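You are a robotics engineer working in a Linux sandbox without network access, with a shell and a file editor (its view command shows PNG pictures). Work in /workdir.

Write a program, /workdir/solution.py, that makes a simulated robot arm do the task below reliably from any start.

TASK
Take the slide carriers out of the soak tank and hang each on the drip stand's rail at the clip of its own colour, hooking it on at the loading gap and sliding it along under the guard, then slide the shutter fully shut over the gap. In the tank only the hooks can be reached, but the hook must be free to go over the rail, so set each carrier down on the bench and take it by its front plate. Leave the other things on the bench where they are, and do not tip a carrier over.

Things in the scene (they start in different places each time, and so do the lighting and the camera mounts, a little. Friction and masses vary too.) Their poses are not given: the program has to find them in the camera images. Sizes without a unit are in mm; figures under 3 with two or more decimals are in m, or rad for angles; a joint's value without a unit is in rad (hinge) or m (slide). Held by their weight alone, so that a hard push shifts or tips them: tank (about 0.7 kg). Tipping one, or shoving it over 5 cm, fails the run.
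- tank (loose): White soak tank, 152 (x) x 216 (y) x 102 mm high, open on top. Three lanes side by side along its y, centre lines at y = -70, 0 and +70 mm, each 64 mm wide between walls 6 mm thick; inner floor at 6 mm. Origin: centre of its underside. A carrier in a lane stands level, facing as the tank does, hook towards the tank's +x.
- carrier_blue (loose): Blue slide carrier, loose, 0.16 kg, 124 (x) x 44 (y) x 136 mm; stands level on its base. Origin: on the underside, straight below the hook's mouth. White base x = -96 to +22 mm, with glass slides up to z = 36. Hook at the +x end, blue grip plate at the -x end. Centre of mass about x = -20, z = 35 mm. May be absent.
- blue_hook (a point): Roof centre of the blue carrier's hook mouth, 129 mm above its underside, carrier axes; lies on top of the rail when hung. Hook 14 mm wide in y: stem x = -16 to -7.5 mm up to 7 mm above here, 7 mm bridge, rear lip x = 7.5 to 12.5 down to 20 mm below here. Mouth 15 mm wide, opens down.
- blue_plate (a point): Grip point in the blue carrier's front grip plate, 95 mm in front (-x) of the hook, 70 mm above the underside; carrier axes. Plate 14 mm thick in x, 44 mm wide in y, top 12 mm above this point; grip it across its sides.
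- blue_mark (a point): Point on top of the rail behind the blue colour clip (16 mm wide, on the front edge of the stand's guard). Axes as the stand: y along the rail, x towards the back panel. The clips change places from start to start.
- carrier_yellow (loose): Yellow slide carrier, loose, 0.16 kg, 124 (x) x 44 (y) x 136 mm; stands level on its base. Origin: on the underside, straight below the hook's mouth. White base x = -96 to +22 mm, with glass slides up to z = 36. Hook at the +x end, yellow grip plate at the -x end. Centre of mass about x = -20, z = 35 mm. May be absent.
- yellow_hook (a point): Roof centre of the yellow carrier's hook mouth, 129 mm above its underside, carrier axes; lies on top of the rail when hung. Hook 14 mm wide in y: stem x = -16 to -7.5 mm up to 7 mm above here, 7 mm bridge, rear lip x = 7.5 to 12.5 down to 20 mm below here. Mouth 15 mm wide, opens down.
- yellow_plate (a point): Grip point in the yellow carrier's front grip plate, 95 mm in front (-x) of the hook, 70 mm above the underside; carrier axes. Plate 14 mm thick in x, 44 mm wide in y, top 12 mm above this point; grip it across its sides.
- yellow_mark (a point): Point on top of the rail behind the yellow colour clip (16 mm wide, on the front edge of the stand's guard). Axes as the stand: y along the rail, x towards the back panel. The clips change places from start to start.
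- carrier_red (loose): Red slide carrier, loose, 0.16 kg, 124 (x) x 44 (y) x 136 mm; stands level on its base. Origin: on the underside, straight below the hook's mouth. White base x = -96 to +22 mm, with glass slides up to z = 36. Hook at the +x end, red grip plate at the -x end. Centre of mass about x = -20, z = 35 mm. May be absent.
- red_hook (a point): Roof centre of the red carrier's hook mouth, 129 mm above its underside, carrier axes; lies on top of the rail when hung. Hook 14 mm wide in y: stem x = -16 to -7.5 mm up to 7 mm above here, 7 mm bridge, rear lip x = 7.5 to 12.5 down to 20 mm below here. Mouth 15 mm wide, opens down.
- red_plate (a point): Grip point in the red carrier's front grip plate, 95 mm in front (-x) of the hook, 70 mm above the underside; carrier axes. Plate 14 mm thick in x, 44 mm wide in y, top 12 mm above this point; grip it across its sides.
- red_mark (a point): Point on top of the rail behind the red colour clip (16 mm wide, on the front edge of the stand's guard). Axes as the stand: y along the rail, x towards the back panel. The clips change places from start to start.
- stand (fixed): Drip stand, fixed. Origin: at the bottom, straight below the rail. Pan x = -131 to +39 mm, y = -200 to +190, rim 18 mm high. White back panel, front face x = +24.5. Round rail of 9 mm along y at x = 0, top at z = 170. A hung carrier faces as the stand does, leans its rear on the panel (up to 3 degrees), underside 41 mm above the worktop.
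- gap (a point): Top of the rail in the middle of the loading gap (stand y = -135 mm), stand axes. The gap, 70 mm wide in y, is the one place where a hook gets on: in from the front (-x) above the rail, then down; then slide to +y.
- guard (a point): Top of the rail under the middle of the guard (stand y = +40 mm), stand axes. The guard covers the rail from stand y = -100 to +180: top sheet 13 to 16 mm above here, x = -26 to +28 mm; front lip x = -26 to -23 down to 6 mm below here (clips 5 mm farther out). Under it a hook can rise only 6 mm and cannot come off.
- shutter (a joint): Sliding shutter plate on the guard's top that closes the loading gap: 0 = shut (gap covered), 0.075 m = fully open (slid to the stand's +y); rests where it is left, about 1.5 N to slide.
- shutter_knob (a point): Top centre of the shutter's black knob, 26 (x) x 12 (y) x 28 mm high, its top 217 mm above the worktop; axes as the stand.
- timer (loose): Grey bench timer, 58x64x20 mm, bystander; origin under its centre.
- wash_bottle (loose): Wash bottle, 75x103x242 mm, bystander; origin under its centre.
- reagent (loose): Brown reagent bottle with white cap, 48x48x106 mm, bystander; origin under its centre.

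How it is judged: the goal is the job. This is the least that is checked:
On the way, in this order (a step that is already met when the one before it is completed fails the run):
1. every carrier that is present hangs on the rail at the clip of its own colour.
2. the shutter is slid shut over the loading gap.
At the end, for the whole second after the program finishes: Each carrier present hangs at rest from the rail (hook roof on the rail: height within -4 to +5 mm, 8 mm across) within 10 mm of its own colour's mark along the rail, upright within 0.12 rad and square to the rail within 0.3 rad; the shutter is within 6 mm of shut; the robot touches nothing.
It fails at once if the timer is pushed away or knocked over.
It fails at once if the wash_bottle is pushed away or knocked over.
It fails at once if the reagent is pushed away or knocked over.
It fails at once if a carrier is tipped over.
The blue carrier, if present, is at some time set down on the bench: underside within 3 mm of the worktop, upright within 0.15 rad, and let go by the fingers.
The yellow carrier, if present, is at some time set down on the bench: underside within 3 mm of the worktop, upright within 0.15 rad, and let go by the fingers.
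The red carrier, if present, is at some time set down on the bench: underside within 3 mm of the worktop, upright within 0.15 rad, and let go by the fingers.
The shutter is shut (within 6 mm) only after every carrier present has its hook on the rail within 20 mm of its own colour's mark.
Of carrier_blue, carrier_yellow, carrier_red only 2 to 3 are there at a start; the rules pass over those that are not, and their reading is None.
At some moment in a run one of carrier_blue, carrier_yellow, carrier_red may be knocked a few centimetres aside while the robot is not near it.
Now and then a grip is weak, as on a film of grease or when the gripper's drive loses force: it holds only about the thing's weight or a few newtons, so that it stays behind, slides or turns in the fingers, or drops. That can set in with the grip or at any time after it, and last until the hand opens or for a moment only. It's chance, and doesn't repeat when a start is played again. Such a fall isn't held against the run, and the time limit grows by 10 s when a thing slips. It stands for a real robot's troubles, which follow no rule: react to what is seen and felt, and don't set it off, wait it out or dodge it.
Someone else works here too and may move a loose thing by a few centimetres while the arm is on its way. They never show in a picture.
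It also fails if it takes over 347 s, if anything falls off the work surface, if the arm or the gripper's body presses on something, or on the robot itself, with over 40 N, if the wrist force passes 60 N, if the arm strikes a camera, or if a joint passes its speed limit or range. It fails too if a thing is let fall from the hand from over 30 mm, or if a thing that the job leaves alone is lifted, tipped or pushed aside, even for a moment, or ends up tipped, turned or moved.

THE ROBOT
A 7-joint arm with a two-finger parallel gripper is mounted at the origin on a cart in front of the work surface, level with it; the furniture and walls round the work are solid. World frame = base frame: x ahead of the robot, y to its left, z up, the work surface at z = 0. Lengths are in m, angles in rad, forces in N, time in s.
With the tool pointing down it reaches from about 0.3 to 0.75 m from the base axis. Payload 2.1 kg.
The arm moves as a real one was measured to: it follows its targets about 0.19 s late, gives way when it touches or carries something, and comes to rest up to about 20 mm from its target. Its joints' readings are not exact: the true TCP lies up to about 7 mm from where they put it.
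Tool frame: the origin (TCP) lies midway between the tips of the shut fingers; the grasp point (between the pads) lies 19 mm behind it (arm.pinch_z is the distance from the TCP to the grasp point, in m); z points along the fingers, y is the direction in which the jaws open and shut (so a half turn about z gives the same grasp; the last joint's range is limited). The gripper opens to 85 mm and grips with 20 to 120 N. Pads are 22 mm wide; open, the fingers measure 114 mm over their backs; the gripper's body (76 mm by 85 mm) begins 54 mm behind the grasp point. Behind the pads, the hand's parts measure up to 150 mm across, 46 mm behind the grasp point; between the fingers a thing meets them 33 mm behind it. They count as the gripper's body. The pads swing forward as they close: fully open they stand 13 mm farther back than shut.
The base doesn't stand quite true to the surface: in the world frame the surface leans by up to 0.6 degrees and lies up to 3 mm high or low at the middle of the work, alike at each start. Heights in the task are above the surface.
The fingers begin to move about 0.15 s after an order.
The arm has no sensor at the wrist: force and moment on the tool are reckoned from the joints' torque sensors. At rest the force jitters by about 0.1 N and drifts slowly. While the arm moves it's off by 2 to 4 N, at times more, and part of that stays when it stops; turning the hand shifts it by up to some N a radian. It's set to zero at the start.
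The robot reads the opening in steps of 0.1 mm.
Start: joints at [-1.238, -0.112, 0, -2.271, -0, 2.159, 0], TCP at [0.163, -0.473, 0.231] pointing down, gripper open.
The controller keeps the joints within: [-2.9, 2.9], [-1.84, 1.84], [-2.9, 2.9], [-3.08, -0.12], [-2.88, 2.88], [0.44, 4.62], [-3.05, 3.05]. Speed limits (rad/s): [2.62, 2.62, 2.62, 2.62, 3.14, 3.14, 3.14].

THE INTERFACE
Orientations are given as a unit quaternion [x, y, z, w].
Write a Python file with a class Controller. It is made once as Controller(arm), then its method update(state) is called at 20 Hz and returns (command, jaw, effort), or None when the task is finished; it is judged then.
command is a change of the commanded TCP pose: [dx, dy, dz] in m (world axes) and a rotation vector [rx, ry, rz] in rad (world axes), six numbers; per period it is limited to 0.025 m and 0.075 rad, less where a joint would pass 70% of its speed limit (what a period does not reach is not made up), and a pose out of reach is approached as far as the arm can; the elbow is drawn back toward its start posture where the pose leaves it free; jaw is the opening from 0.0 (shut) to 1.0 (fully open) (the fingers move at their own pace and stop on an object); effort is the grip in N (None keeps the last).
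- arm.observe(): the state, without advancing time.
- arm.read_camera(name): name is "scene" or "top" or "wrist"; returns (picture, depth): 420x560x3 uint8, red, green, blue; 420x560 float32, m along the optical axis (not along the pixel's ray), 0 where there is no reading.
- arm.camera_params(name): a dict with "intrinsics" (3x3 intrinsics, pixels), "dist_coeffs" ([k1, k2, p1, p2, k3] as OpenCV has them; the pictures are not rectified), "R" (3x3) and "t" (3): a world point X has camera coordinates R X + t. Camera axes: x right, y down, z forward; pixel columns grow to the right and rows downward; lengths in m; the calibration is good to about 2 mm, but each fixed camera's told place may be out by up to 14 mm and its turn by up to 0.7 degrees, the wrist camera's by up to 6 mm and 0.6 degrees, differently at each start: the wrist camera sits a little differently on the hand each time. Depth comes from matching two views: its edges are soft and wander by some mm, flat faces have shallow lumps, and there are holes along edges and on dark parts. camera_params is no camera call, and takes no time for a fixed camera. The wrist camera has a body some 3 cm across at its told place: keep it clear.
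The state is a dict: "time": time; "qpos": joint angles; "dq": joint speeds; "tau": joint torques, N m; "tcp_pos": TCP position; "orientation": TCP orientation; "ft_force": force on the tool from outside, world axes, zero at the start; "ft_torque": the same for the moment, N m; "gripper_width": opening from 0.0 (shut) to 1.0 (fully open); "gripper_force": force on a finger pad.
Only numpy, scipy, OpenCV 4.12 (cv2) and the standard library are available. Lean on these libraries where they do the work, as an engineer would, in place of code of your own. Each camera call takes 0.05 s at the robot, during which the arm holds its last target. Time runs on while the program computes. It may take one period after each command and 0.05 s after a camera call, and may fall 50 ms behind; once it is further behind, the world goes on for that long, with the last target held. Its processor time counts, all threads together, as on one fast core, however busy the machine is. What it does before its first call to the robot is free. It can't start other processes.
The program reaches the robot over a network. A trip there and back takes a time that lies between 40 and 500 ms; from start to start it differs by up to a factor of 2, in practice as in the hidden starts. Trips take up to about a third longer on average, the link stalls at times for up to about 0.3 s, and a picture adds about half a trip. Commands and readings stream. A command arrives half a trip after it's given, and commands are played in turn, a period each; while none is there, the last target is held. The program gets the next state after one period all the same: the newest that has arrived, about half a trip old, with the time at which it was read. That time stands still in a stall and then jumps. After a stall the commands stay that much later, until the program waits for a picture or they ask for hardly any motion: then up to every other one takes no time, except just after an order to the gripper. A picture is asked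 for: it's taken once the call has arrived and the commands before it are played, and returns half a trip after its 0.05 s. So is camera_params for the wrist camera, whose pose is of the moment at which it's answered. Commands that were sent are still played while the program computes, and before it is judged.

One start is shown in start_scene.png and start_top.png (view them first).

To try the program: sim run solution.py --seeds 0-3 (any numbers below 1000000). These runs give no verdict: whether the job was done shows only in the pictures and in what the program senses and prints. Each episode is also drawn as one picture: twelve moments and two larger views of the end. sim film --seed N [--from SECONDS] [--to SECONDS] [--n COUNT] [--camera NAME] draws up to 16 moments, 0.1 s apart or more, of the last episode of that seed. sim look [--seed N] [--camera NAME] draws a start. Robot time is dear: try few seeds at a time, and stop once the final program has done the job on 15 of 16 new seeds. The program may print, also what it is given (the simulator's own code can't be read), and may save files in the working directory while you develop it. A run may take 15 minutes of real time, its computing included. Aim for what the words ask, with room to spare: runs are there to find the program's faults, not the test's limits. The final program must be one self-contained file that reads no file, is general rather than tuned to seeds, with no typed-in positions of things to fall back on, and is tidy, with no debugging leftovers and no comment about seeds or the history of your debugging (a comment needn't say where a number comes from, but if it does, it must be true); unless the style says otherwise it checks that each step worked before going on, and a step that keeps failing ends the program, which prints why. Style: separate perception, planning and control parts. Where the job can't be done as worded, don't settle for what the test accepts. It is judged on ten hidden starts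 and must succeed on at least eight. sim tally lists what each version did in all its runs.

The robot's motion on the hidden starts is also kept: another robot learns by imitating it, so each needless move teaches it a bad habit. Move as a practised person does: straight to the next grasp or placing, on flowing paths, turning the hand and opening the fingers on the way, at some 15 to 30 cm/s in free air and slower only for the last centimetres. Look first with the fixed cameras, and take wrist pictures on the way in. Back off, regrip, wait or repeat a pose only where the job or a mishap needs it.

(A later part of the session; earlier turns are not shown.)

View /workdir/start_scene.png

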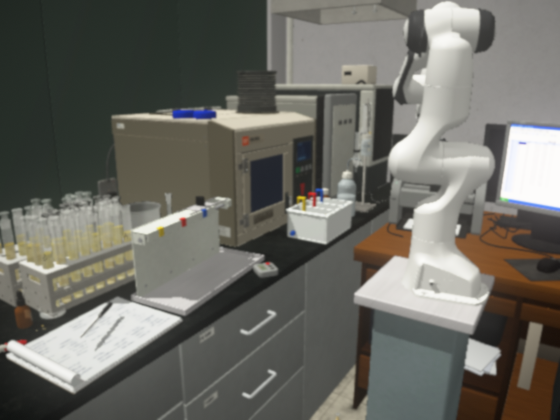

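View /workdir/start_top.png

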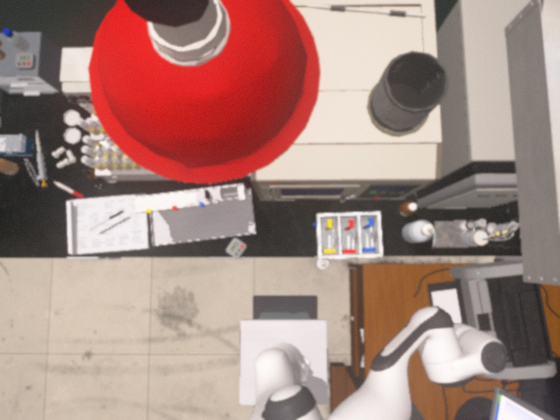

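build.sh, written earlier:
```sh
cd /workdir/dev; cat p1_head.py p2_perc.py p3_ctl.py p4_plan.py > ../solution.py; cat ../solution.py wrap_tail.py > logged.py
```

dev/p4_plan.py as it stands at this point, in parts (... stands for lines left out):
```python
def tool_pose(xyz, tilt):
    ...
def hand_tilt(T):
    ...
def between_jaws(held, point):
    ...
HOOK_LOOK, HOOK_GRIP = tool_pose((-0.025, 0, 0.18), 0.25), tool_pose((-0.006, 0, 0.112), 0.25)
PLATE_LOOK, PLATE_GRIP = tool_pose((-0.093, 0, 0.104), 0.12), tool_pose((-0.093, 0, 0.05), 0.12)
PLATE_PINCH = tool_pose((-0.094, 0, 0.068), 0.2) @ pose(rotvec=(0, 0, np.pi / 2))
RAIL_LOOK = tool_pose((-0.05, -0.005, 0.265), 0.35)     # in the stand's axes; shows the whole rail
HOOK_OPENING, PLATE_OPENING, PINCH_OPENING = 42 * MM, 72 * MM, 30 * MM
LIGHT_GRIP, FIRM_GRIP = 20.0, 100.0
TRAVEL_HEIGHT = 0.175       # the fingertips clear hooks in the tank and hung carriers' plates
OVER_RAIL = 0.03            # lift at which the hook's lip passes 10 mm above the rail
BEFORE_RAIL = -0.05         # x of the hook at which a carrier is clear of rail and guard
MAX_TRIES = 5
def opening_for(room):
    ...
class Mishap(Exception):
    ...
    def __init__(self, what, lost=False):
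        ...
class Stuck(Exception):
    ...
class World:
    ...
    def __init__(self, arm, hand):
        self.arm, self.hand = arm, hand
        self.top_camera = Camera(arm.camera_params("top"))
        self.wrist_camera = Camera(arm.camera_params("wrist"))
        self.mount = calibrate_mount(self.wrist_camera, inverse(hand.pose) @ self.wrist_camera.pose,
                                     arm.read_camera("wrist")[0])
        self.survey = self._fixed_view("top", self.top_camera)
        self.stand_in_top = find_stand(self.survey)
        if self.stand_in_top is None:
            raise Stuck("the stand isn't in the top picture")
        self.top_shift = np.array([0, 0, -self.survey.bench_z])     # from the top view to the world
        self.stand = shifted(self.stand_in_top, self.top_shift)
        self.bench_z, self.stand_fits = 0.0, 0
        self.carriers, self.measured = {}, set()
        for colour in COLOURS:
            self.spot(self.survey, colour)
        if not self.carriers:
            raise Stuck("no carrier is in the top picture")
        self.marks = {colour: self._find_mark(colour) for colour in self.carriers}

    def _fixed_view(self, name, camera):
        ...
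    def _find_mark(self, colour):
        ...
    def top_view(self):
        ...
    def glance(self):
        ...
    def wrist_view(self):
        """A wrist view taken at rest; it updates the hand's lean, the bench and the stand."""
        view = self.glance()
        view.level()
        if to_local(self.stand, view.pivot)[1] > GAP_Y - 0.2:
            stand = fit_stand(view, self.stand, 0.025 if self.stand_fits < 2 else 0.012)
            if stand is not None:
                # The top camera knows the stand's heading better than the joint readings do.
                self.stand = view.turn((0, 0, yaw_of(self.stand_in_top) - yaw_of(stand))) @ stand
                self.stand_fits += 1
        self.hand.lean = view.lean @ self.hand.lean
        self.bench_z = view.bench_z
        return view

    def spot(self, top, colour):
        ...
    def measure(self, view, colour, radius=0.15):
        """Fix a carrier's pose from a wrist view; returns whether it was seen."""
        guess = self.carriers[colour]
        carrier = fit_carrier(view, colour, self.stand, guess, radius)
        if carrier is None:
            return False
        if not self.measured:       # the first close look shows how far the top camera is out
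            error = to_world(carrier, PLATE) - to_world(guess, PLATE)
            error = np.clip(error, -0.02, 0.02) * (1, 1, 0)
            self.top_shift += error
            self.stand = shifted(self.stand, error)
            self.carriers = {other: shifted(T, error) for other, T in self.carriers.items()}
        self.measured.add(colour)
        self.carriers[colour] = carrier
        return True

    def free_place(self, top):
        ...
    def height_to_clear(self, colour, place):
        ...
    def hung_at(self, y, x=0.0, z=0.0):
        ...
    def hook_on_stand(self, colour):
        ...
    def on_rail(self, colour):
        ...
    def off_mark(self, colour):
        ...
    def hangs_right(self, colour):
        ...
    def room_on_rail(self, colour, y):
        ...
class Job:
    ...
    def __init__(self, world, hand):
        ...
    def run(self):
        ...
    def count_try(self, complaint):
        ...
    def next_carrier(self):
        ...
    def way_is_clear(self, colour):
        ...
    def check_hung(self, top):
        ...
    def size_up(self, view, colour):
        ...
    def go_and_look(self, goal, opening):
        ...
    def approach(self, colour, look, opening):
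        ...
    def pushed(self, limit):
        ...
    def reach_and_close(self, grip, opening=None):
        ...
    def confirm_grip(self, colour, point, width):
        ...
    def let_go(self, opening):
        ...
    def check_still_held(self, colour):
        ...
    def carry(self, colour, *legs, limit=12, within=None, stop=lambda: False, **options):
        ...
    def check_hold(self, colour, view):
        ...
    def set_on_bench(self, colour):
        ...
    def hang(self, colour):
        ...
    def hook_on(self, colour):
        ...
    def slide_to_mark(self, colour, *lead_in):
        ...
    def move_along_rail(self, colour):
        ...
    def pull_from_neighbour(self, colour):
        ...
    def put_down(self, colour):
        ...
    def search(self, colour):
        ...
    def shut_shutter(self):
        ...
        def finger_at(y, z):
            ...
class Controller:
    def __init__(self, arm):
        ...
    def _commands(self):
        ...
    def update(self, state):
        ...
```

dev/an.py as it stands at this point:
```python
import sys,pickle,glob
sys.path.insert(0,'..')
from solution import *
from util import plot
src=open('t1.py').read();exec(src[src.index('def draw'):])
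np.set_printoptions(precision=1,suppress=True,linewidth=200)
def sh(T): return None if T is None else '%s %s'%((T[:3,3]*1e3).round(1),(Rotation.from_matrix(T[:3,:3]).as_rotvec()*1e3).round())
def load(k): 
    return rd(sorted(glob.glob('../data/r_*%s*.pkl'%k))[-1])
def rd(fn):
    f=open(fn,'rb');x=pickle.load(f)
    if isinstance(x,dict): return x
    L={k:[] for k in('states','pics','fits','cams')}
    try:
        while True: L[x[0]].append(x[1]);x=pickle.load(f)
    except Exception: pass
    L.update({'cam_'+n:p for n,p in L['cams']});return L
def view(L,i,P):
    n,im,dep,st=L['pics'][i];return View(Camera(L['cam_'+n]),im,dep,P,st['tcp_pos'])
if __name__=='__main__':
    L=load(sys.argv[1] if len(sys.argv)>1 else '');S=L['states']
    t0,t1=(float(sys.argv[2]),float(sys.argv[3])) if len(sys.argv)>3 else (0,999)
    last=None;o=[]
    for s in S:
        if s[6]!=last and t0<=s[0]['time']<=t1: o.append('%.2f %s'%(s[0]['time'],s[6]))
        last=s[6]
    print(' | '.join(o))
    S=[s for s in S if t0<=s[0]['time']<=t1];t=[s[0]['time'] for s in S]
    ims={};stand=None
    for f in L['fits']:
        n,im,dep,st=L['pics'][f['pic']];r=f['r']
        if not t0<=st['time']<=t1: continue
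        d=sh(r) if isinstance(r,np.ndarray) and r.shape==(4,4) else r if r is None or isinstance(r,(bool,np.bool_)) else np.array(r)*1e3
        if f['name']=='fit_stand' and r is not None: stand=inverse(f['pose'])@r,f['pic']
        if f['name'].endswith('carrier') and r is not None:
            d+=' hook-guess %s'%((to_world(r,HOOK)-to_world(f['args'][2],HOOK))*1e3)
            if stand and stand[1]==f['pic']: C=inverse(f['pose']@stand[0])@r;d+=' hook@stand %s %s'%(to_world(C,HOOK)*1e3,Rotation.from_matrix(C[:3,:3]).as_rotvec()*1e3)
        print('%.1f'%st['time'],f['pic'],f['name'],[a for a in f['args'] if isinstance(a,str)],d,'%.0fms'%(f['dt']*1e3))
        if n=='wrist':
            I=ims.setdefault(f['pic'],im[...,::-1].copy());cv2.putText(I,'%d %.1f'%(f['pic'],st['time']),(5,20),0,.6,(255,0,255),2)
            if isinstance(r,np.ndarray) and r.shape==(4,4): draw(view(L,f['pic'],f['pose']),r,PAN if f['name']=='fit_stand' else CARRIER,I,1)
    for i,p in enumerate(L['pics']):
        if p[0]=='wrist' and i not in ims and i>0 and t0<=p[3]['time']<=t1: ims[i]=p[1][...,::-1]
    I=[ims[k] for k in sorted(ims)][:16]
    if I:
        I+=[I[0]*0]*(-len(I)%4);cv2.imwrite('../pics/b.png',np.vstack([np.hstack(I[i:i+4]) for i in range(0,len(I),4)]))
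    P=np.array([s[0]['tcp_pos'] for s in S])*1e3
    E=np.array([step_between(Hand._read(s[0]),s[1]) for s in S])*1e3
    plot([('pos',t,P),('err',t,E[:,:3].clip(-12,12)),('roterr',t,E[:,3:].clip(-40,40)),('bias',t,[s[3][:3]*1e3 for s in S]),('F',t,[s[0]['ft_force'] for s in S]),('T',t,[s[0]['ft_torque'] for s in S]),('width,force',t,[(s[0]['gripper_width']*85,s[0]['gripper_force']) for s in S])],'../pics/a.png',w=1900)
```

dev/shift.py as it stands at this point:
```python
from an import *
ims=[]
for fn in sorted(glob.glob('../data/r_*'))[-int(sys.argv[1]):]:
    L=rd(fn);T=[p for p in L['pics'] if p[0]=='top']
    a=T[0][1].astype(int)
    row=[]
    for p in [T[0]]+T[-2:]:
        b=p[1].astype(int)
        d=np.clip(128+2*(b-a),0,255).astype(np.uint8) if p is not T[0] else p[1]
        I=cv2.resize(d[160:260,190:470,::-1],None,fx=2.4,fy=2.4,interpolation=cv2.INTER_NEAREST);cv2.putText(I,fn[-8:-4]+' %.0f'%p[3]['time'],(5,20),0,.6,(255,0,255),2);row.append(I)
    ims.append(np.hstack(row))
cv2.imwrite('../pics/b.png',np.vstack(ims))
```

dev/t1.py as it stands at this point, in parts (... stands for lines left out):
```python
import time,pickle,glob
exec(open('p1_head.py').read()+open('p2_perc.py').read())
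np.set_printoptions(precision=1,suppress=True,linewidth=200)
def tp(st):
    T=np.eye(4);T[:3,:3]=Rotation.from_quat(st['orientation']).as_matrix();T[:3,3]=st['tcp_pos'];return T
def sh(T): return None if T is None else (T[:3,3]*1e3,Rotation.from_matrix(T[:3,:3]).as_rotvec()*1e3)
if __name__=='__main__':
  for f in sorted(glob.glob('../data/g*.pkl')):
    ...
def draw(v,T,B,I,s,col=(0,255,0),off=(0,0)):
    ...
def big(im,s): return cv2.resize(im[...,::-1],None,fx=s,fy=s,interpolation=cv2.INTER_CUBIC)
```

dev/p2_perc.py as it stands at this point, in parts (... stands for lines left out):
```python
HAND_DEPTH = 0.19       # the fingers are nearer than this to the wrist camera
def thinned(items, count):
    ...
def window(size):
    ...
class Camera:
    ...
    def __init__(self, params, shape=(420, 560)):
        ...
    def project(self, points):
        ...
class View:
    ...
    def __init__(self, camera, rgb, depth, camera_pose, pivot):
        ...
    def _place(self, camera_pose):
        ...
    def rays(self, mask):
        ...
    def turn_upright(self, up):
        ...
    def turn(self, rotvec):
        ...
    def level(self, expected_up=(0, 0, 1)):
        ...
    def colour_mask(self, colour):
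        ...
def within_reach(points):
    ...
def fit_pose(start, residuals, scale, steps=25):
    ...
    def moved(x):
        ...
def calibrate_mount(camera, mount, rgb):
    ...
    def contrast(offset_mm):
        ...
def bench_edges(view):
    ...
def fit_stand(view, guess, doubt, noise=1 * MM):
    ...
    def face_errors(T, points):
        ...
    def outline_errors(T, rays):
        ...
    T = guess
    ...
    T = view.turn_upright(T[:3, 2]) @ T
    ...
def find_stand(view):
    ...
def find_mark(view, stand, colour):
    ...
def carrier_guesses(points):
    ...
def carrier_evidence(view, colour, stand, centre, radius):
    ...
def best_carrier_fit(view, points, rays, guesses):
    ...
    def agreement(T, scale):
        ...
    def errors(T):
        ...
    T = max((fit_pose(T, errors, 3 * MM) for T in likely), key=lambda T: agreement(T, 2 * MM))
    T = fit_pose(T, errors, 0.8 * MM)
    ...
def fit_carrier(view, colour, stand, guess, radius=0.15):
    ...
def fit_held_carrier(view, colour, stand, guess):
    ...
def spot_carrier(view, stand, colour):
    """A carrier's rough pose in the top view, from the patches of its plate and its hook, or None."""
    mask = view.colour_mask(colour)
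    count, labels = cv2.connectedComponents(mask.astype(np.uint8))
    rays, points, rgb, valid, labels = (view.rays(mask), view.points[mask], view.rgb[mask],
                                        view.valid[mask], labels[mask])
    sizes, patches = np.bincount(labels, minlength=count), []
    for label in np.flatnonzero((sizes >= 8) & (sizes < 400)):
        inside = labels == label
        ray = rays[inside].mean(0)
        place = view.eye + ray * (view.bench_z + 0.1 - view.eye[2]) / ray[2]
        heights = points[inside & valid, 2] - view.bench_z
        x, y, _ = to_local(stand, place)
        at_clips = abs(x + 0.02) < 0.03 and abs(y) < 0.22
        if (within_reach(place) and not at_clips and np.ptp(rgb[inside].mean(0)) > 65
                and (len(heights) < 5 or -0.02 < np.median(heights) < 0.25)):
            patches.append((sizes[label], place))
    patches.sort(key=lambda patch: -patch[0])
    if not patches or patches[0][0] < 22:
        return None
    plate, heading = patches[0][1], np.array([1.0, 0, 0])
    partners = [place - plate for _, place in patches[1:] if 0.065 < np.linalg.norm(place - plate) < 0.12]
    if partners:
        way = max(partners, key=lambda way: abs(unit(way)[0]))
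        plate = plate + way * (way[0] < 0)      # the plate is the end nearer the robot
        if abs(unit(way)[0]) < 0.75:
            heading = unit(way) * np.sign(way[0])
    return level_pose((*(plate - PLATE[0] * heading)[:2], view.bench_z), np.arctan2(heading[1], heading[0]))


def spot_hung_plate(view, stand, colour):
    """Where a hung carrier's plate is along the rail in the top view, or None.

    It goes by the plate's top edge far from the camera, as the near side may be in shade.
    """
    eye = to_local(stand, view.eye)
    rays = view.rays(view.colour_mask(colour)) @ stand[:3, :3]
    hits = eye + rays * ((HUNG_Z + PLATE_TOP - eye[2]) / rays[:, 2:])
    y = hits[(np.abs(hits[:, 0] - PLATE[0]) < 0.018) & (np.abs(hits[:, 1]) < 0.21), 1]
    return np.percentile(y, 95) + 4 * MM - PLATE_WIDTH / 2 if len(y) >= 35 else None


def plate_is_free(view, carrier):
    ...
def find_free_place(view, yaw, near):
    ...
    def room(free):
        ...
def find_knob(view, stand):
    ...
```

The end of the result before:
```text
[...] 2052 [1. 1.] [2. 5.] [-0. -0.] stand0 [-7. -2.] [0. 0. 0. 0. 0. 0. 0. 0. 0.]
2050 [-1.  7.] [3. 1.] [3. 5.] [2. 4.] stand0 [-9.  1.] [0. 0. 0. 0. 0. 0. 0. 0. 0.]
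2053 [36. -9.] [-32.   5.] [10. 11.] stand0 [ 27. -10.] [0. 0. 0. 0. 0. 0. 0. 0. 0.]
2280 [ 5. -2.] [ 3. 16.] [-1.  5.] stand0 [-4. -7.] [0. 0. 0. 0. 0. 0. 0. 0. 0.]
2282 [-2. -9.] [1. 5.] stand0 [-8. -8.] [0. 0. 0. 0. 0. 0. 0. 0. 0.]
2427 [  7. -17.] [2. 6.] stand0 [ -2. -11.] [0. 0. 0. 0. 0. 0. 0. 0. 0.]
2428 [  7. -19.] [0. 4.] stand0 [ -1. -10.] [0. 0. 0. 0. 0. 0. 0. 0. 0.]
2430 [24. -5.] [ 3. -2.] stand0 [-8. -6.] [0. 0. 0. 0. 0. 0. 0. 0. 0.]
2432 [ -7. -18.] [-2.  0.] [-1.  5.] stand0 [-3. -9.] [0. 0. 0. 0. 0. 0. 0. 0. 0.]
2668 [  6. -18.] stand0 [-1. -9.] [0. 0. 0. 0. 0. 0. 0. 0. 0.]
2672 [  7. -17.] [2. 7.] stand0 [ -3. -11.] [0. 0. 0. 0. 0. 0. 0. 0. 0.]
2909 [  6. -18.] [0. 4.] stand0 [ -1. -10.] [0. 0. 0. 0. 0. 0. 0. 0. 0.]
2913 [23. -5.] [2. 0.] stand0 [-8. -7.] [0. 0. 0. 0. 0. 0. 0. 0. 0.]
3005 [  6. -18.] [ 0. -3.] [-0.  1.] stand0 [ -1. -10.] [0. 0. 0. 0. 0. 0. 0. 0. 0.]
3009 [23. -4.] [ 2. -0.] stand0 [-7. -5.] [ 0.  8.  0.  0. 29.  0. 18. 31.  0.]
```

```bash
cd /workdir/dev; python3 - <<'E'
s=open('p4_plan.py').read()
s=s.replace("self.bench_z, self.stand_fits = 0.0, 0","self.bench_z, self.stand_doubt = 0.0, 0.04")
s=s.replace('''        if to_local(self.stand, view.pivot)[1] > GAP_Y - 0.2:
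            stand = fit_stand(view, self.stand, 0.025 if self.stand_fits < 2 else 0.012)
''','''        past_gap = to_local(self.stand, view.pivot)[1] - GAP_Y
        if past_gap > -0.2:
            stand = fit_stand(view, self.stand, self.stand_doubt)
''').replace('''                self.stand_fits += 1
''','''                if past_gap > -0.05:
                    self.stand_doubt = 0.012
''')
open('p4_plan.py','w').write(s)
E
sh build.sh
cat > t11.py <<'E'
from an import *
HAND=Boxes((-14,14,-35,35,-40,0),(-20,20,-62,62,-100,-40),(-38,38,-43,43,-170,-73),(-48,48,-48,48,-330,-170))
seen=set();ims=[]
for fn in sorted(glob.glob('../data/r_*'))[-int(sys.argv[1]):]:
    L=rd(fn);F=L['fits']
    if not F or 'bg' not in F[0]: continue
    key=round(F[0]['r'][1,3],3)
    c=[f for f in F if f['name']=='fit_carrier' and f['r'] is not None]
    e=np.clip(to_world(c[0]['r'],PLATE)-to_world(c[0]['args'][2],PLATE),-.02,.02)*(1,1,0)
    v=view(L,F[0]['pic'],F[0]['pose']);P=v.points[v.valid]+e-(0,0,F[0]['bz'])
    P=P[(P[:,0]>.36)&(P[:,0]<.53)&(P[:,1]<-.37)&(P[:,1]>-.55)&(P[:,2]>.14)&(P[:,2]<.27)]
    d=[(HAND.distance(to_local(Hand._read(s[0]),P)).min(),s[0]['time'],s[0]['tcp_pos']) for s in L['states'][::2]]
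    m=min(d,key=lambda x:x[0]);print(fn[-8:-4],'bottle x',np.percentile(P[:,0],(1,99))*1e3,'ymax %.0f'%(np.percentile(P[:,1],99)*1e3),'gap %.0f at %.1f'%(m[0]*1e3,m[1]),m[2]*1e3,'lanes',np.unique([round(f['r'][1,3]*1e3) for f in c if f['r'][1,3]<-.1]))
E
python3 t11.py 26
```

```text
1662 bottle x [438.8 494. ] ymax -452 gap 71 at 2.1 [ 415.8 -353.3  194.1] lanes [-306 -198]
1664 bottle x [443.6 495. ] ymax -474 gap 75 at 2.2 [ 435.9 -342.3  189.5] lanes [-329 -199 -198 -150 -147]
1660 bottle x [444.8 502.2] ymax -451 gap 118 at 5.6 [ 500.9 -271.6  120.6] lanes [-270]
1661 bottle x [452.3 506.5] ymax -466 gap 93 at 24.2 [ 501.9 -312.2  118.7] lanes [-313 -203 -202 -201 -166 -143]
1799 bottle x [443.6 495. ] ymax -474 gap 75 at 2.2 [ 435.9 -342.3  189.5] lanes [-329 -186]
1798 bottle x [438.9 494.1] ymax -452 gap 71 at 2.1 [ 416.  -353.1  194. ] lanes [-303 -225 -162]
1920 bottle x [445.1 502.5] ymax -448 gap 117 at 5.4 [ 501.5 -271.9  120.5] lanes [-271 -201]
1926 bottle x [438.8 494. ] ymax -455 gap 73 at 2.1 [ 416.  -353.1  194. ] lanes [-303 -223 -162]
1924 bottle x [467.1 519.5] ymax -471 gap 100 at 24.3 [ 502.6 -309.8  115. ] lanes [-310 -235 -166]
1925 bottle x [443.5 494.9] ymax -476 gap 77 at 2.2 [ 435.9 -342.3  189.5] lanes [-332 -261 -186]
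2052 bottle x [445. 503.] ymax -481 gap 130 at 21.6 [ 485.3 -294.2  187.3] lanes [-289 -286 -158]
2050 bottle x [429.  486.2] ymax -473 gap -11 at 2.7 [ 480.3 -479.4  195.4] lanes [-311 -249 -247 -166]
2053 bottle x [477.6 528.6] ymax -454 gap 55 at 24.2 [ 510.9 -336.7  116.3] lanes [-337 -269 -189]
2280 bottle x [434.9 492.2] ymax -482 gap 108 at 43.3 [ 497.6 -312.4  118.1] lanes [-312 -249 -166]
2282 bottle x [442.3 492.9] ymax -481 gap 66 at 3.9 [ 504.8 -349.6  116. ] lanes [-350 -283]
2427 bottle x [442.1 499.9] ymax -478 gap 130 at 2.2 [ 394.7 -319.5  197.2] lanes [-277 -206]
2428 bottle x [437.5 490.8] ymax -468 gap 105 at 22.3 [ 507.6 -302.5  119.1] lanes [-302 -165]
2430 bottle x [452.5 502.3] ymax -455 gap 134 at 22.4 [ 507.2 -255.7  117.3] lanes [-257 -182]
2432 bottle x [447.8 504.9] ymax -477 gap 109 at 24.2 [ 501.5 -304.8  117.2] lanes [-307 -235 -167]
2668 bottle x [443.4 494.9] ymax -469 gap 193 at 2.0 [ 336.7 -294.9  204.6] lanes [-166]
2669 bottle x [453.3 506. ] ymax -457 gap 183 at 2.1 [ 362.5 -278.6  199.8] lanes [-182]
2672 bottle x [445.2 497.4] ymax -476 gap 129 at 2.3 [ 411.8 -307.8  195. ] lanes [-276 -205]
2909 bottle x [443.5 495. ] ymax -469 gap 105 at 22.7 [ 507.7 -302.6  119.3] lanes [-302 -166]
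2913 bottle x [453.3 506. ] ymax -457 gap 135 at 22.5 [ 506.9 -255.9  117.8] lanes [-257 -182]
3005 bottle x [443.4 494.9] ymax -469 gap 105 at 44.3 [ 507.7 -302.5  117.5] lanes [-304 -170 -166]
3009 bottle x [453.3 506. ] ymax -457 gap 135 at 29.1 [ 507.  -255.9  117.9] lanes [-257 -182]
```

```bash
cd /workdir; (cat solution.py; cat <<'E'

import pickle,os,time
class Controller:
    def __init__(s,arm): s.arm=arm
    def update(s,st):
        try:
            w=World(s.arm,Hand(st))
            p=w.free_place(w.survey)
            pickle.dump(dict(rgb=w.survey.rgb,depth=w.survey.depth,cam=s.arm.camera_params('top'),carriers=w.carriers,marks=w.marks,stand=w.stand,place=p),open('/workdir/data/s_%d.pkl'%os.getpid(),'wb'))
            print(os.getpid(),{c:(to_world(T,PLATE)[:2]*1e3).round().tolist()+[round(w.marks[c]*1e3)] for c,T in w.carriers.items()},(w.stand[:2,3]*1e3).round(),round(yaw_of(w.stand),2),(p[:2,3]*1e3).round())
        except Stuck as e: print('STUCK',e)
        return None
E
) > dev/survey.py; sim run dev/survey.py --seeds 100-123 | grep -v -e peaks -e printed -e drawn | paste - - | cut -c1-220
cd dev; cat > t12.py <<'E'
from an import *
ims=[]
for fn in sorted(glob.glob('../data/s_*')):
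    D=pickle.load(open(fn,'rb'));I=cv2.resize(D['rgb'][165:260,130:400,::-1],None,fx=1.8,fy=1.8,interpolation=cv2.INTER_CUBIC)
    cv2.putText(I,fn[-8:-4]+' '+''.join(c[0] for c in sorted(D['carriers'],key=lambda c:-D['carriers'][c][1,3]))+' / '+''.join(c[0] for c in sorted(D['marks'],key=lambda c:-D['marks'][c])),(200,18),0,.6,(255,0,255),2);ims.append(I)
ims+=[ims[0]*0]*(-len(ims)%4);cv2.imwrite('../pics/b.png',np.vstack([np.hstack(ims[i:i+4]) for i in range(0,len(ims),4)]))
E
python3 t12.py
```

View /workdir/pics/b.png

```text
seed 100: ran (2.09 s, 0.1 s of it while the program computed)	    3202 {'blue': [409.0, -269.0, 45], 'red': [414.0, -194.0, 137]} [565. 313.] 0.18 [512.  37.]
seed 101: ran (2.13 s, 0.05 s of it while the program computed)	    3201 {'yellow': [412.0, -221.0, 45], 'red': [416.0, -353.0, -45]} [584. 306.] 0.18 [524.  -3.]
seed 102: ran (2.14 s, 0.1 s of it while the program computed)	    3205 {'blue': [423.0, -237.0, -48], 'yellow': [424.0, -165.0, 45], 'red': [419.0, -308.0, 143]} [589. 340.] 0.24 [532. -15.]
seed 103: ran (1.92 s, 0.08 s of it while the program computed)	    3204 {'blue': [403.0, -206.0, -54], 'yellow': [410.0, -276.0, 45], 'red': [398.0, -140.0, 141]} [565. 320.] 0.14 [528.  50.]
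seed 104: ran (1.99 s, 0.08 s of it while the program computed)	    3233 {'blue': [401.0, -232.0, -44], 'yellow': [406.0, -162.0, 141], 'red': [396.0, -303.0, 49]} [555. 322.] 0.26 [508.  40.]
seed 105: ran (2.0 s, 0.08 s of it while the program computed)	    3236 {'blue': [422.0, -133.0, 43], 'yellow': [422.0, -273.0, 139]} [595. 342.] 0.27 [540.  56.]
seed 106: ran (1.96 s, 0.08 s of it while the program computed)	    3238 {'blue': [410.0, -287.0, 49], 'yellow': [416.0, -216.0, 137], 'red': [591.0, -342.0, -54]} [574. 287.] 0.19 [520. -70.]
seed 107: ran (2.01 s, 0.1 s of it while the program computed)	    3242 {'blue': [414.0, -348.0, -48], 'yellow': [409.0, -266.0, 137], 'red': [406.0, -209.0, 43]} [582. 291.] 0.21 [520.  15.]
seed 108: ran (2.02 s, 0.08 s of it while the program computed)	    3265 {'blue': [406.0, -321.0, 140], 'yellow': [415.0, -181.0, -52]} [582. 308.] 0.12 [520.  38.]
seed 109: ran (2.07 s, 0.08 s of it while the program computed)	    3268 {'blue': [403.0, -324.0, -45], 'yellow': [406.0, -248.0, 47], 'red': [408.0, -189.0, 139]} [566. 293.] 0.25 [516.  14.]
seed 110: ran (1.91 s, 0.08 s of it while the program computed)	    3271 {'blue': [382.0, -344.0, -49], 'yellow': [380.0, -207.0, 43], 'red': [383.0, -272.0, 142]} [555. 308.] 0.25 [500.   5.]
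seed 111: ran (2.02 s, 0.08 s of it while the program computed)	    3274 {'blue': [400.0, -223.0, -45], 'yellow': [402.0, -287.0, 44], 'red': [591.0, -349.0, 144]} [559. 312.] 0.28 [524.  -1.]
seed 112: ran (1.93 s, 0.07 s of it while the program computed)	    3297 {'blue': [410.0, -207.0, -54], 'yellow': [420.0, -141.0, 139], 'red': [403.0, -280.0, 44]} [580. 314.] 0.15 [528.  33.]
seed 113: ran (1.88 s, 0.07 s of it while the program computed)	    3300 {'blue': [416.0, -197.0, -52], 'yellow': [419.0, -335.0, 45], 'red': [415.0, -268.0, 143]} [597. 334.] 0.31 [536.  14.]
seed 114: ran (2.05 s, 0.07 s of it while the program computed)	    3303 {'blue': [400.0, -293.0, -53], 'yellow': [400.0, -355.0, 41], 'red': [395.0, -227.0, 141]} [549. 299.] 0.2 [508.  27.]
seed 115: ran (2.23 s, 0.07 s of it while the program computed)	    3306 {'blue': [400.0, -182.0, -46], 'yellow': [401.0, -248.0, 136], 'red': [404.0, -323.0, 40]} [570. 298.] 0.29 [512.   5.]
seed 116: ran (2.05 s, 0.07 s of it while the program computed)	    3329 {'blue': [396.0, -146.0, 140], 'yellow': [395.0, -217.0, -54]} [574. 334.] 0.27 [516.  28.]
seed 117: ran (1.89 s, 0.07 s of it while the program computed)	    3332 {'yellow': [402.0, -260.0, -54], 'red': [403.0, -191.0, 41]} [551. 338.] 0.25 [512.  55.]
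seed 118: ran (1.87 s, 0.08 s of it while the program computed)	    3335 {'blue': [413.0, -157.0, -45], 'yellow': [404.0, -300.0, 44], 'red': [407.0, -221.0, 142]} [571. 335.] 0.22 [520.  44.]
seed 119: ran (1.93 s, 0.08 s of it while the program computed)	    3336 {'yellow': [413.0, -220.0, 49], 'red': [416.0, -147.0, 139]} [583. 327.] 0.24 [520.  48.]
seed 120: ran (1.92 s, 0.08 s of it while the program computed)	    3362 {'blue': [419.0, -294.0, -46], 'yellow': [413.0, -229.0, 47], 'red': [417.0, -365.0, 141]} [580. 280.] 0.19 [524.  -4.]
seed 121: ran (2.08 s, 0.08 s of it while the program computed)	    3365 {'blue': [402.0, -206.0, 41], 'yellow': [397.0, -281.0, -50]} [548. 309.] 0.27 [508. -61.]
seed 122: ran (2.12 s, 0.08 s of it while the program computed)	    3368 {'yellow': [391.0, -166.0, 140], 'red': [395.0, -236.0, -48]} [560. 323.] 0.21 [504.  43.]
seed 123: ran (1.94 s, 0.08 s of it while the program computed)	    3371 {'blue': [425.0, -307.0, -52], 'yellow': [413.0, -168.0, 143]} [577. 310.] 0.24 [532.  -1.]
24 run
```

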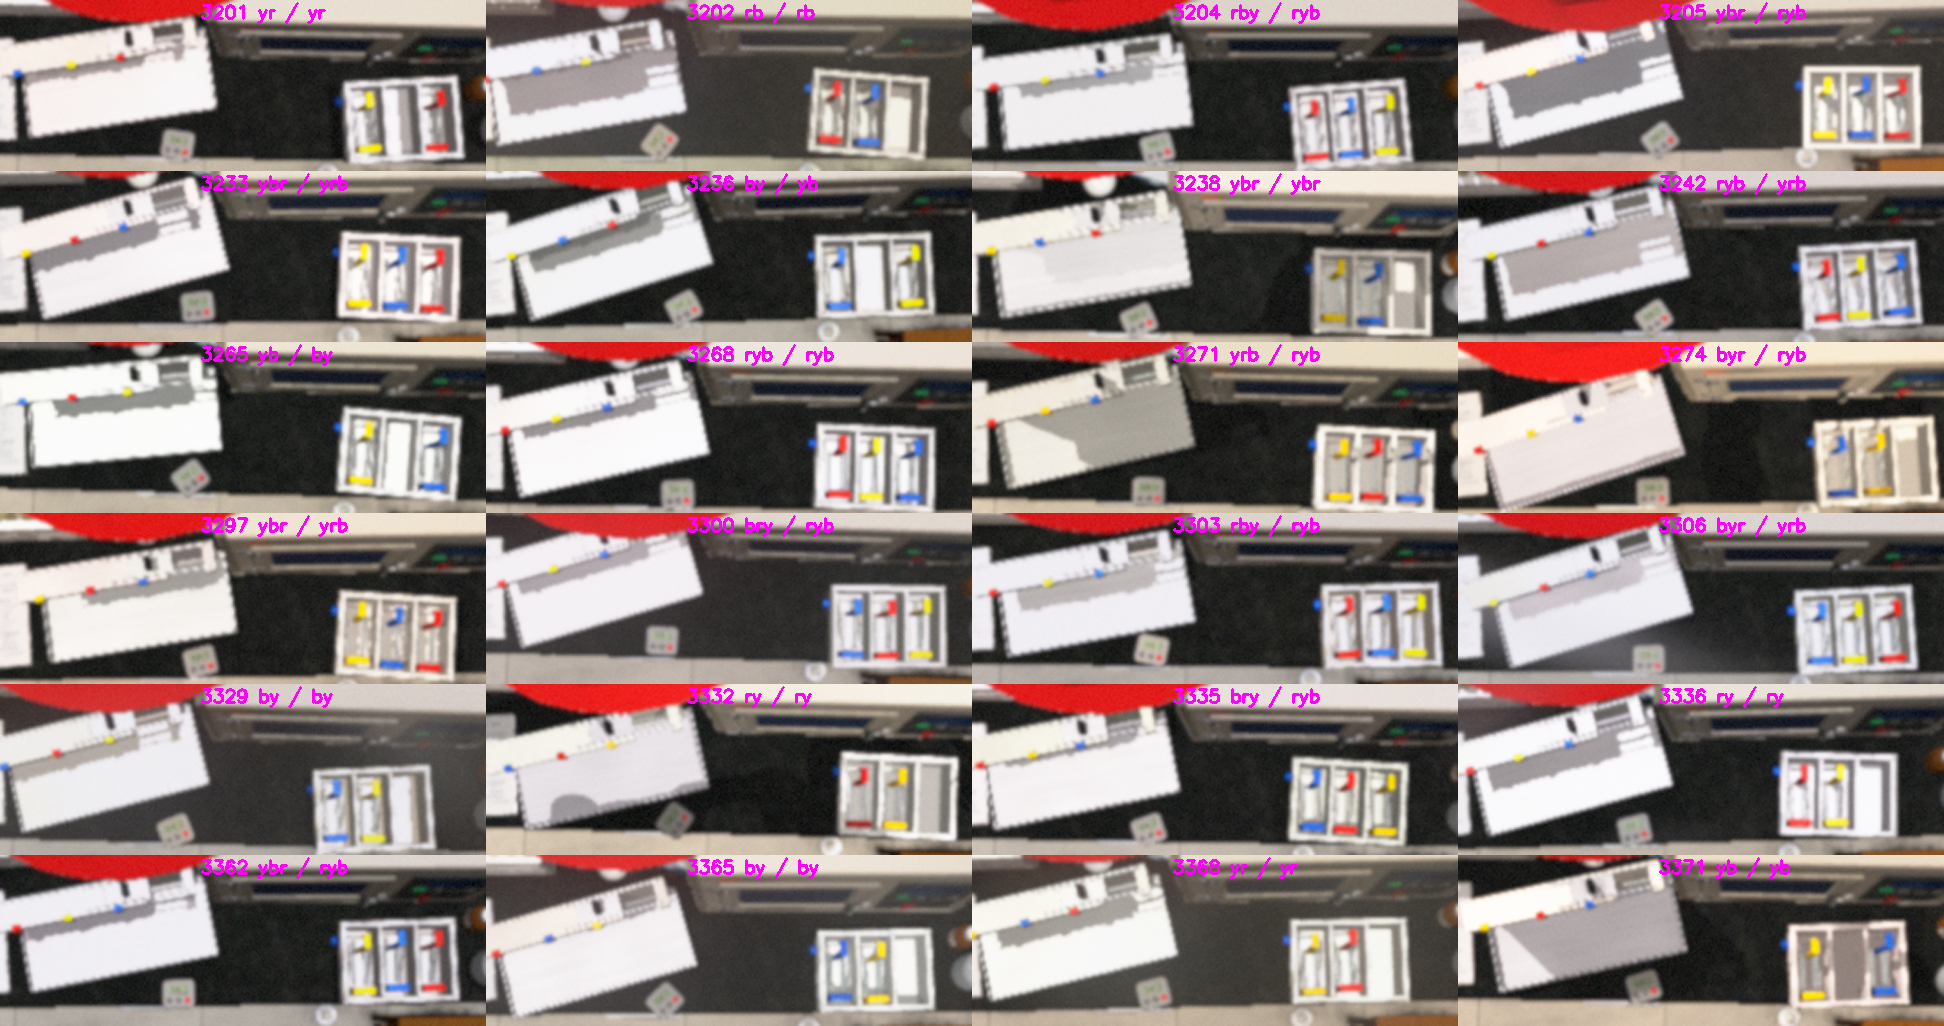

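```bash
cd /workdir/dev; cat > t13.py <<'E'
from an import *
def views():
    for fn in sorted(glob.glob('../data/s_*')):
        D=pickle.load(open(fn,'rb'));c=Camera(D['cam']);v=View(c,D['rgb'],D['depth'],c.pose,(.5,0,0));v.level();yield fn[-8:-4],v,find_stand(v)
    seen=set()
    for fn in sorted(glob.glob('../data/r_*'))[-26:]:
        L=rd(fn);F=L['fits']
        if not F or 'bg' not in F[0]: continue
        k=round(float(L['cam_top']['t'][0]),5)
        if k in seen: continue
        seen.add(k);c=Camera(L['cam_top']);p=L['pics'][F[0]['pic']];v=View(c,p[1],p[2],c.pose,(.5,0,0));v.level();yield fn[-8:-4],v,find_stand(v)
if __name__=='__main__':
  for n,view,stand in views():
    o=n+' bg%.0f'%view.bench_grey
    for colour in COLOURS:
        mask = view.colour_mask(colour)
        count, labels = cv2.connectedComponents(mask.astype(np.uint8))
        sizes=np.bincount(labels.ravel());o+=' | '+colour[0]
        for label in np.flatnonzero((sizes >= 8) & (sizes < 400)):
            m=labels==label;ray=view.rays(m).mean(0)
            place = view.eye + ray * (view.bench_z + 0.1 - view.eye[2]) / ray[2]
            x, y, _ = to_local(stand, place)
            if not within_reach(place) or (abs(x + 0.02) < 0.03 and abs(y) < 0.22) or place[1]>.1: continue
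            ring=(cv2.dilate(m.astype(np.uint8),window(11))>0)&~m
            ch=np.ptp(view.rgb[m].mean(0))
            if ch>45 and sizes[label]>=12: o+=' (%.0f,%.0f n%d c%.0f L%.0f)'%(place[0]*1e3,place[1]*1e3,sizes[label],ch,np.percentile(view.grey[ring],75))
    print(o)
E
python3 t13.py
```

```text
3201 bg30 | b (503,-158 n16 c80 L169) | y (507,-219 n29 c174 L210) (412,-221 n41 c183 L228) | r (513,-361 n35 c163 L170) (416,-353 n45 c147 L214)
3202 bg59 | b (513,-151 n14 c93 L176) (508,-283 n31 c115 L179) (409,-269 n48 c109 L210) | y | r (512,-208 n34 c145 L180) (414,-194 n52 c142 L203)
3204 bg30 | b (498,-208 n24 c127 L199) (494,-83 n16 c104 L178) (403,-206 n38 c126 L211) | y (504,-285 n25 c196 L199) (410,-276 n37 c172 L214) | r (492,-137 n27 c147 L210) (398,-140 n42 c137 L214)
3205 bg51 | b (520,-251 n31 c124 L196) (523,-119 n15 c109 L212) (423,-237 n42 c115 L232) | y (520,-175 n32 c177 L221) (424,-165 n47 c171 L238) | r (516,-320 n36 c137 L197) (419,-308 n45 c131 L232)
3233 bg32 | b (499,-246 n32 c140 L219) (504,-118 n13 c100 L203) (401,-232 n45 c132 L229) | y (503,-173 n27 c186 L227) (406,-162 n36 c212 L237) | r (635,45 n15 c51 L166) (582,-329 n27 c50 L65) (495,-319 n40 c153 L212) (475,-297 n12 c48 L235) (396,-303 n43 c152 L231)
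3236 bg30 | b (522,-82 n16 c111 L197) (518,-139 n30 c125 L196) (422,-133 n49 c125 L226) | y (519,-286 n29 c195 L197) (422,-273 n40 c196 L218) | r
3238 bg32 | b (510,-166 n17 c84 L157) (505,-299 n37 c79 L165) (410,-287 n37 c116 L185) | y (510,-226 n39 c127 L172) (416,-216 n36 c152 L173) | r (591,-342 n27 c75 L74)
3242 bg31 | b (512,-352 n34 c145 L187) (505,-147 n16 c130 L194) (414,-348 n45 c135 L216) | y (507,-274 n26 c179 L192) (409,-266 n38 c160 L218) | r (502,-207 n32 c146 L188) (406,-209 n41 c149 L223)
3265 bg31 | b (517,-136 n15 c129 L194) (503,-340 n35 c141 L221) (406,-321 n38 c142 L229) | y (512,-195 n27 c185 L216) (415,-181 n38 c194 L232) | r
3268 bg31 | b (504,-134 n17 c128 L184) (501,-339 n34 c131 L204) (403,-324 n41 c134 L220) | y (502,-258 n33 c154 L224) (406,-248 n39 c159 L227) | r (504,-193 n34 c152 L220) (408,-189 n41 c151 L232)
3271 bg29 | b (480,-152 n18 c121 L230) (476,-353 n38 c131 L195) (382,-344 n45 c125 L232) | y (476,-215 n33 c206 L194) (380,-207 n38 c207 L234) | r (568,-335 n27 c46 L53) (478,-279 n41 c159 L192) (383,-272 n46 c156 L234)
3274 bg31 | b (500,-165 n18 c117 L212) (492,-224 n24 c130 L193) (400,-223 n34 c86 L229) | y (493,-294 n42 c182 L208) (402,-287 n43 c152 L227) | r (591,-349 n27 c94 L81)
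3297 bg31 | b (517,-99 n16 c114 L196) (504,-225 n27 c119 L183) (410,-207 n39 c128 L219) | y (516,-153 n30 c203 L200) (420,-141 n37 c206 L223) | r (600,-317 n25 c51 L64) (498,-300 n36 c162 L205) (483,-278 n13 c69 L210) (403,-280 n50 c161 L220)
3300 bg46 | b (514,-144 n17 c110 L164) (510,-208 n32 c124 L202) (416,-197 n37 c118 L223) | y (514,-344 n28 c159 L197) (419,-335 n35 c158 L215) | r (508,-275 n33 c145 L202) (415,-268 n43 c130 L219)
3303 bg33 | b (495,-300 n36 c135 L206) (491,-166 n20 c130 L184) (400,-293 n40 c144 L220) | y (496,-368 n32 c192 L194) (400,-355 n34 c184 L219) | r (492,-228 n33 c140 L200) (395,-227 n47 c146 L217)
3306 bg35 | b (496,-186 n30 c139 L206) (496,-125 n17 c146 L197) (400,-182 n44 c133 L224) | y (498,-257 n26 c178 L197) (401,-248 n36 c175 L222) | r (500,-331 n33 c156 L194) (404,-323 n44 c148 L217)
3329 bg57 | b (492,-145 n33 c115 L204) (488,-93 n16 c61 L180) (396,-146 n36 c125 L215) | y (492,-222 n31 c141 L199) (395,-217 n49 c131 L213) | r
3332 bg27 | b (507,-144 n14 c82 L200) | y (498,-274 n29 c210 L187) (402,-260 n36 c205 L213) | r (582,-323 n23 c67 L66) (499,-198 n31 c144 L188) (403,-191 n45 c84 L183)
3335 bg32 | b (510,-165 n26 c144 L213) (511,-108 n17 c111 L191) (413,-157 n47 c142 L217) | y (501,-313 n31 c205 L195) (404,-300 n47 c198 L217) | r (504,-233 n32 c158 L210) (407,-221 n50 c162 L217)
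3336 bg32 | b (517,-106 n17 c130 L214) | y (512,-229 n28 c152 L226) (413,-220 n44 c153 L229) | r (512,-159 n30 c135 L228) (416,-147 n47 c133 L233)
3362 bg30 | b (515,-304 n33 c142 L187) (511,-171 n18 c110 L175) (419,-294 n37 c142 L212) | y (510,-236 n25 c170 L191) (413,-229 n38 c168 L221) | r (514,-376 n35 c153 L182) (417,-365 n44 c143 L208)
3365 bg57 | b (498,-216 n33 c114 L218) (496,-155 n15 c102 L196) (402,-206 n46 c110 L221) | y (494,-292 n30 c183 L217) (397,-281 n46 c170 L224) | r
3368 bg63 | b (491,-116 n16 c101 L199) | y (486,-172 n28 c154 L220) (391,-166 n42 c151 L223) | r (494,-245 n36 c141 L211) (395,-236 n45 c134 L235)
3371 bg30 | b (518,-312 n43 c132 L182) (512,-110 n14 c119 L223) (425,-307 n39 c145 L222) | y (506,-169 n40 c209 L165) (413,-168 n46 c213 L229) | r (605,-320 n26 c52 L62)
1662 bg33 | b (505,-122 n17 c105 L229) (503,-322 n30 c125 L204) (408,-309 n45 c115 L222) | y (500,-175 n30 c159 L242) (405,-176 n42 c178 L237) | r (505,-248 n26 c141 L217) (410,-246 n38 c152 L233)
1664 bg32 | b (509,-130 n15 c129 L194) (493,-334 n35 c138 L195) (397,-312 n41 c139 L212) | y (503,-185 n24 c179 L218) (407,-169 n34 c189 L222) | r (501,-260 n37 c144 L196) (405,-242 n43 c150 L218)
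1660 bg32 | b (521,-142 n16 c114 L208) (510,-271 n29 c127 L159) (415,-252 n38 c125 L216) | y (516,-199 n27 c209 L184) (421,-182 n40 c211 L222) | r
1661 bg32 | b (513,-114 n13 c74 L182) (504,-240 n31 c123 L193) (408,-223 n41 c126 L213) | y (502,-318 n32 c167 L187) (405,-300 n36 c180 L206) | r (510,-169 n32 c131 L198) (414,-161 n51 c139 L214)
2052 bg32 | b (499,-108 n15 c95 L192) | y (498,-169 n29 c153 L211) (401,-163 n39 c175 L220) | r (592,-341 n28 c46 L45) (509,-311 n37 c164 L189) (412,-302 n48 c152 L210)
2050 bg54 | b (507,-182 n32 c117 L205) (510,-130 n16 c92 L188) (411,-175 n46 c113 L219) | y (501,-327 n32 c146 L192) (403,-312 n45 c138 L213) | r (501,-258 n35 c125 L186) (404,-242 n45 c130 L210)
2053 bg29 | b (529,-337 n36 c125 L175) (521,-136 n15 c107 L178) (432,-333 n40 c123 L209) | y (522,-269 n29 c193 L173) (424,-259 n35 c190 L211) | r (519,-193 n32 c145 L186) (421,-192 n44 c140 L211)
2282 bg31 | b (511,-288 n33 c145 L199) (514,-151 n15 c109 L185) (415,-277 n46 c133 L211) | y (512,-357 n32 c193 L196) (416,-340 n36 c184 L211) | r
2427 bg52 | b (509,-271 n30 c114 L217) (515,-144 n16 c53 L196) (413,-257 n35 c118 L226) | y (513,-201 n29 c179 L219) (417,-187 n48 c168 L226) | r (589,-324 n26 c55 L64)
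2428 bg30 | b (510,-96 n13 c97 L174) (495,-298 n33 c136 L199) (401,-279 n43 c129 L219) | y (502,-155 n23 c171 L210) (406,-143 n36 c171 L228) | r
2430 bg30 | b (492,-260 n35 c152 L178) (497,-128 n15 c139 L161) (396,-249 n49 c137 L220) | y | r (575,-332 n26 c46 L53) (492,-184 n33 c156 L164) (395,-172 n43 c150 L221)
2432 bg57 | b (531,-104 n13 c86 L200) (518,-300 n30 c121 L205) (421,-282 n43 c115 L235) | y (527,-229 n37 c150 L218) (430,-219 n50 c158 L228) | r (522,-160 n33 c132 L220) (428,-150 n50 c143 L237)
```

```bash
cd /workdir/dev; python3 - <<'E'
s=open('p2_perc.py').read()
a=s.index("    sizes, patches = np.bincount(labels, minlength=count), []");b=s.index("def spot_hung_plate")
s=s[:a]+'''    sizes, patches = np.bincount(labels, minlength=count), []
    for label in np.flatnonzero((sizes >= 12) & (sizes < 400)):
        inside = labels == label
        ray = rays[inside].mean(0)
        place = view.eye + ray * (view.bench_z + 0.1 - view.eye[2]) / ray[2]
        heights = points[inside & valid, 2] - view.bench_z
        x, y, _ = to_local(stand, place)
        at_clips = abs(x + 0.02) < 0.03 and abs(y) < 0.22
        chroma = np.ptp(rgb[inside].mean(0))
        if (within_reach(place) and not at_clips and chroma > 55
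                and (len(heights) < 5 or -0.02 < np.median(heights) < 0.25)):
            patches.append((place, sizes[label] * chroma))
    pairs = [(a + b, plate, hook - plate) for (plate, a), (hook, b) in permutations(patches, 2)
             if plate[0] < hook[0] and 0.07 < np.linalg.norm(hook - plate) < 0.12]
    if not pairs:
        return None
    _, plate, way = max(pairs, key=lambda pair: pair[0])
    yaw = np.arctan2(way[1], way[0])
    yaw *= abs(yaw) > 0.45      # less than this may be parallax, as the hook stands higher
    return level_pose((*plate[:2], view.bench_z), yaw) @ pose(-PLATE * (1, 0, 0))


'''+s[b:]
open('p2_perc.py','w').write(s)
E
sh build.sh; python3 - <<'E'
from t13 import *
for n,v,stand in views():
    r={c[0]:spot_carrier(v,stand,c) for c in COLOURS}
    print(n,{c:(*(to_world(T,PLATE)[:2]*1e3).round().tolist(),float(yaw_of(T))) for c,T in r.items() if T is not None})
E
```

```text
3201 {'y': (412.0, -221.0, -0.0), 'r': (416.0, -353.0, -0.0)}
3202 {'b': (409.0, -269.0, -0.0), 'r': (414.0, -194.0, -0.0)}
3204 {'b': (403.0, -206.0, -0.0), 'y': (410.0, -276.0, -0.0), 'r': (398.0, -140.0, -0.0)}
3205 {'b': (423.0, -237.0, -0.0), 'y': (424.0, -165.0, -0.0), 'r': (419.0, -308.0, -0.0)}
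3233 {'b': (401.0, -232.0, -0.0), 'y': (406.0, -162.0, -0.0), 'r': (396.0, -303.0, -0.0)}
3236 {'b': (422.0, -133.0, -0.0), 'y': (422.0, -273.0, -0.0)}
3238 {'b': (410.0, -287.0, -0.0), 'y': (416.0, -216.0, -0.0)}
3242 {'b': (414.0, -348.0, -0.0), 'y': (409.0, -266.0, -0.0), 'r': (406.0, -209.0, -0.0)}
3265 {'b': (406.0, -321.0, -0.0), 'y': (415.0, -181.0, -0.0)}
3268 {'b': (403.0, -324.0, -0.0), 'y': (406.0, -248.0, -0.0), 'r': (408.0, -189.0, -0.0)}
3271 {'b': (382.0, -344.0, -0.0), 'y': (380.0, -207.0, -0.0), 'r': (383.0, -272.0, -0.0)}
3274 {'b': (400.0, -223.0, -0.0), 'y': (402.0, -287.0, -0.0)}
3297 {'b': (410.0, -207.0, -0.0), 'y': (420.0, -141.0, -0.0), 'r': (403.0, -280.0, -0.0)}
3300 {'b': (416.0, -197.0, -0.0), 'y': (419.0, -335.0, -0.0), 'r': (415.0, -268.0, -0.0)}
3303 {'b': (400.0, -293.0, -0.0), 'y': (400.0, -355.0, -0.0), 'r': (395.0, -227.0, -0.0)}
3306 {'b': (400.0, -182.0, -0.0), 'y': (401.0, -248.0, -0.0), 'r': (404.0, -323.0, -0.0)}
3329 {'b': (396.0, -146.0, -0.0), 'y': (395.0, -217.0, -0.0)}
3332 {'y': (402.0, -260.0, -0.0), 'r': (403.0, -191.0, -0.0)}
3335 {'b': (413.0, -157.0, -0.0), 'y': (404.0, -300.0, -0.0), 'r': (407.0, -221.0, -0.0)}
3336 {'y': (413.0, -220.0, -0.0), 'r': (416.0, -147.0, -0.0)}
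3362 {'b': (419.0, -294.0, -0.0), 'y': (413.0, -229.0, -0.0), 'r': (417.0, -365.0, -0.0)}
3365 {'b': (402.0, -206.0, -0.0), 'y': (397.0, -281.0, -0.0)}
3368 {'y': (391.0, -166.0, -0.0), 'r': (395.0, -236.0, -0.0)}
3371 {'b': (425.0, -307.0, -0.0), 'y': (413.0, -168.0, -0.0)}
1662 {'b': (408.0, -309.0, -0.0), 'y': (405.0, -176.0, -0.0), 'r': (410.0, -246.0, -0.0)}
1664 {'b': (397.0, -312.0, -0.0), 'y': (407.0, -169.0, -0.0), 'r': (405.0, -242.0, -0.0)}
1660 {'b': (415.0, -252.0, -0.0), 'y': (421.0, -182.0, -0.0)}
1661 {'b': (408.0, -223.0, -0.0), 'y': (405.0, -300.0, -0.0), 'r': (414.0, -161.0, -0.0)}
2052 {'y': (401.0, -163.0, -0.0), 'r': (412.0, -302.0, -0.0)}
2050 {'b': (411.0, -175.0, -0.0), 'y': (403.0, -312.0, -0.0), 'r': (404.0, -242.0, -0.0)}
2053 {'b': (432.0, -333.0, -0.0), 'y': (424.0, -259.0, -0.0), 'r': (421.0, -192.0, -0.0)}
2282 {'b': (415.0, -277.0, -0.0), 'y': (416.0, -340.0, -0.0)}
2427 {'b': (413.0, -257.0, -0.0), 'y': (417.0, -187.0, -0.0)}
2428 {'b': (401.0, -279.0, -0.0), 'y': (406.0, -143.0, -0.0)}
2430 {'b': (396.0, -249.0, -0.0), 'r': (395.0, -172.0, -0.0)}
2432 {'b': (421.0, -282.0, -0.0), 'y': (430.0, -219.0, -0.0), 'r': (428.0, -150.0, -0.0)}
```

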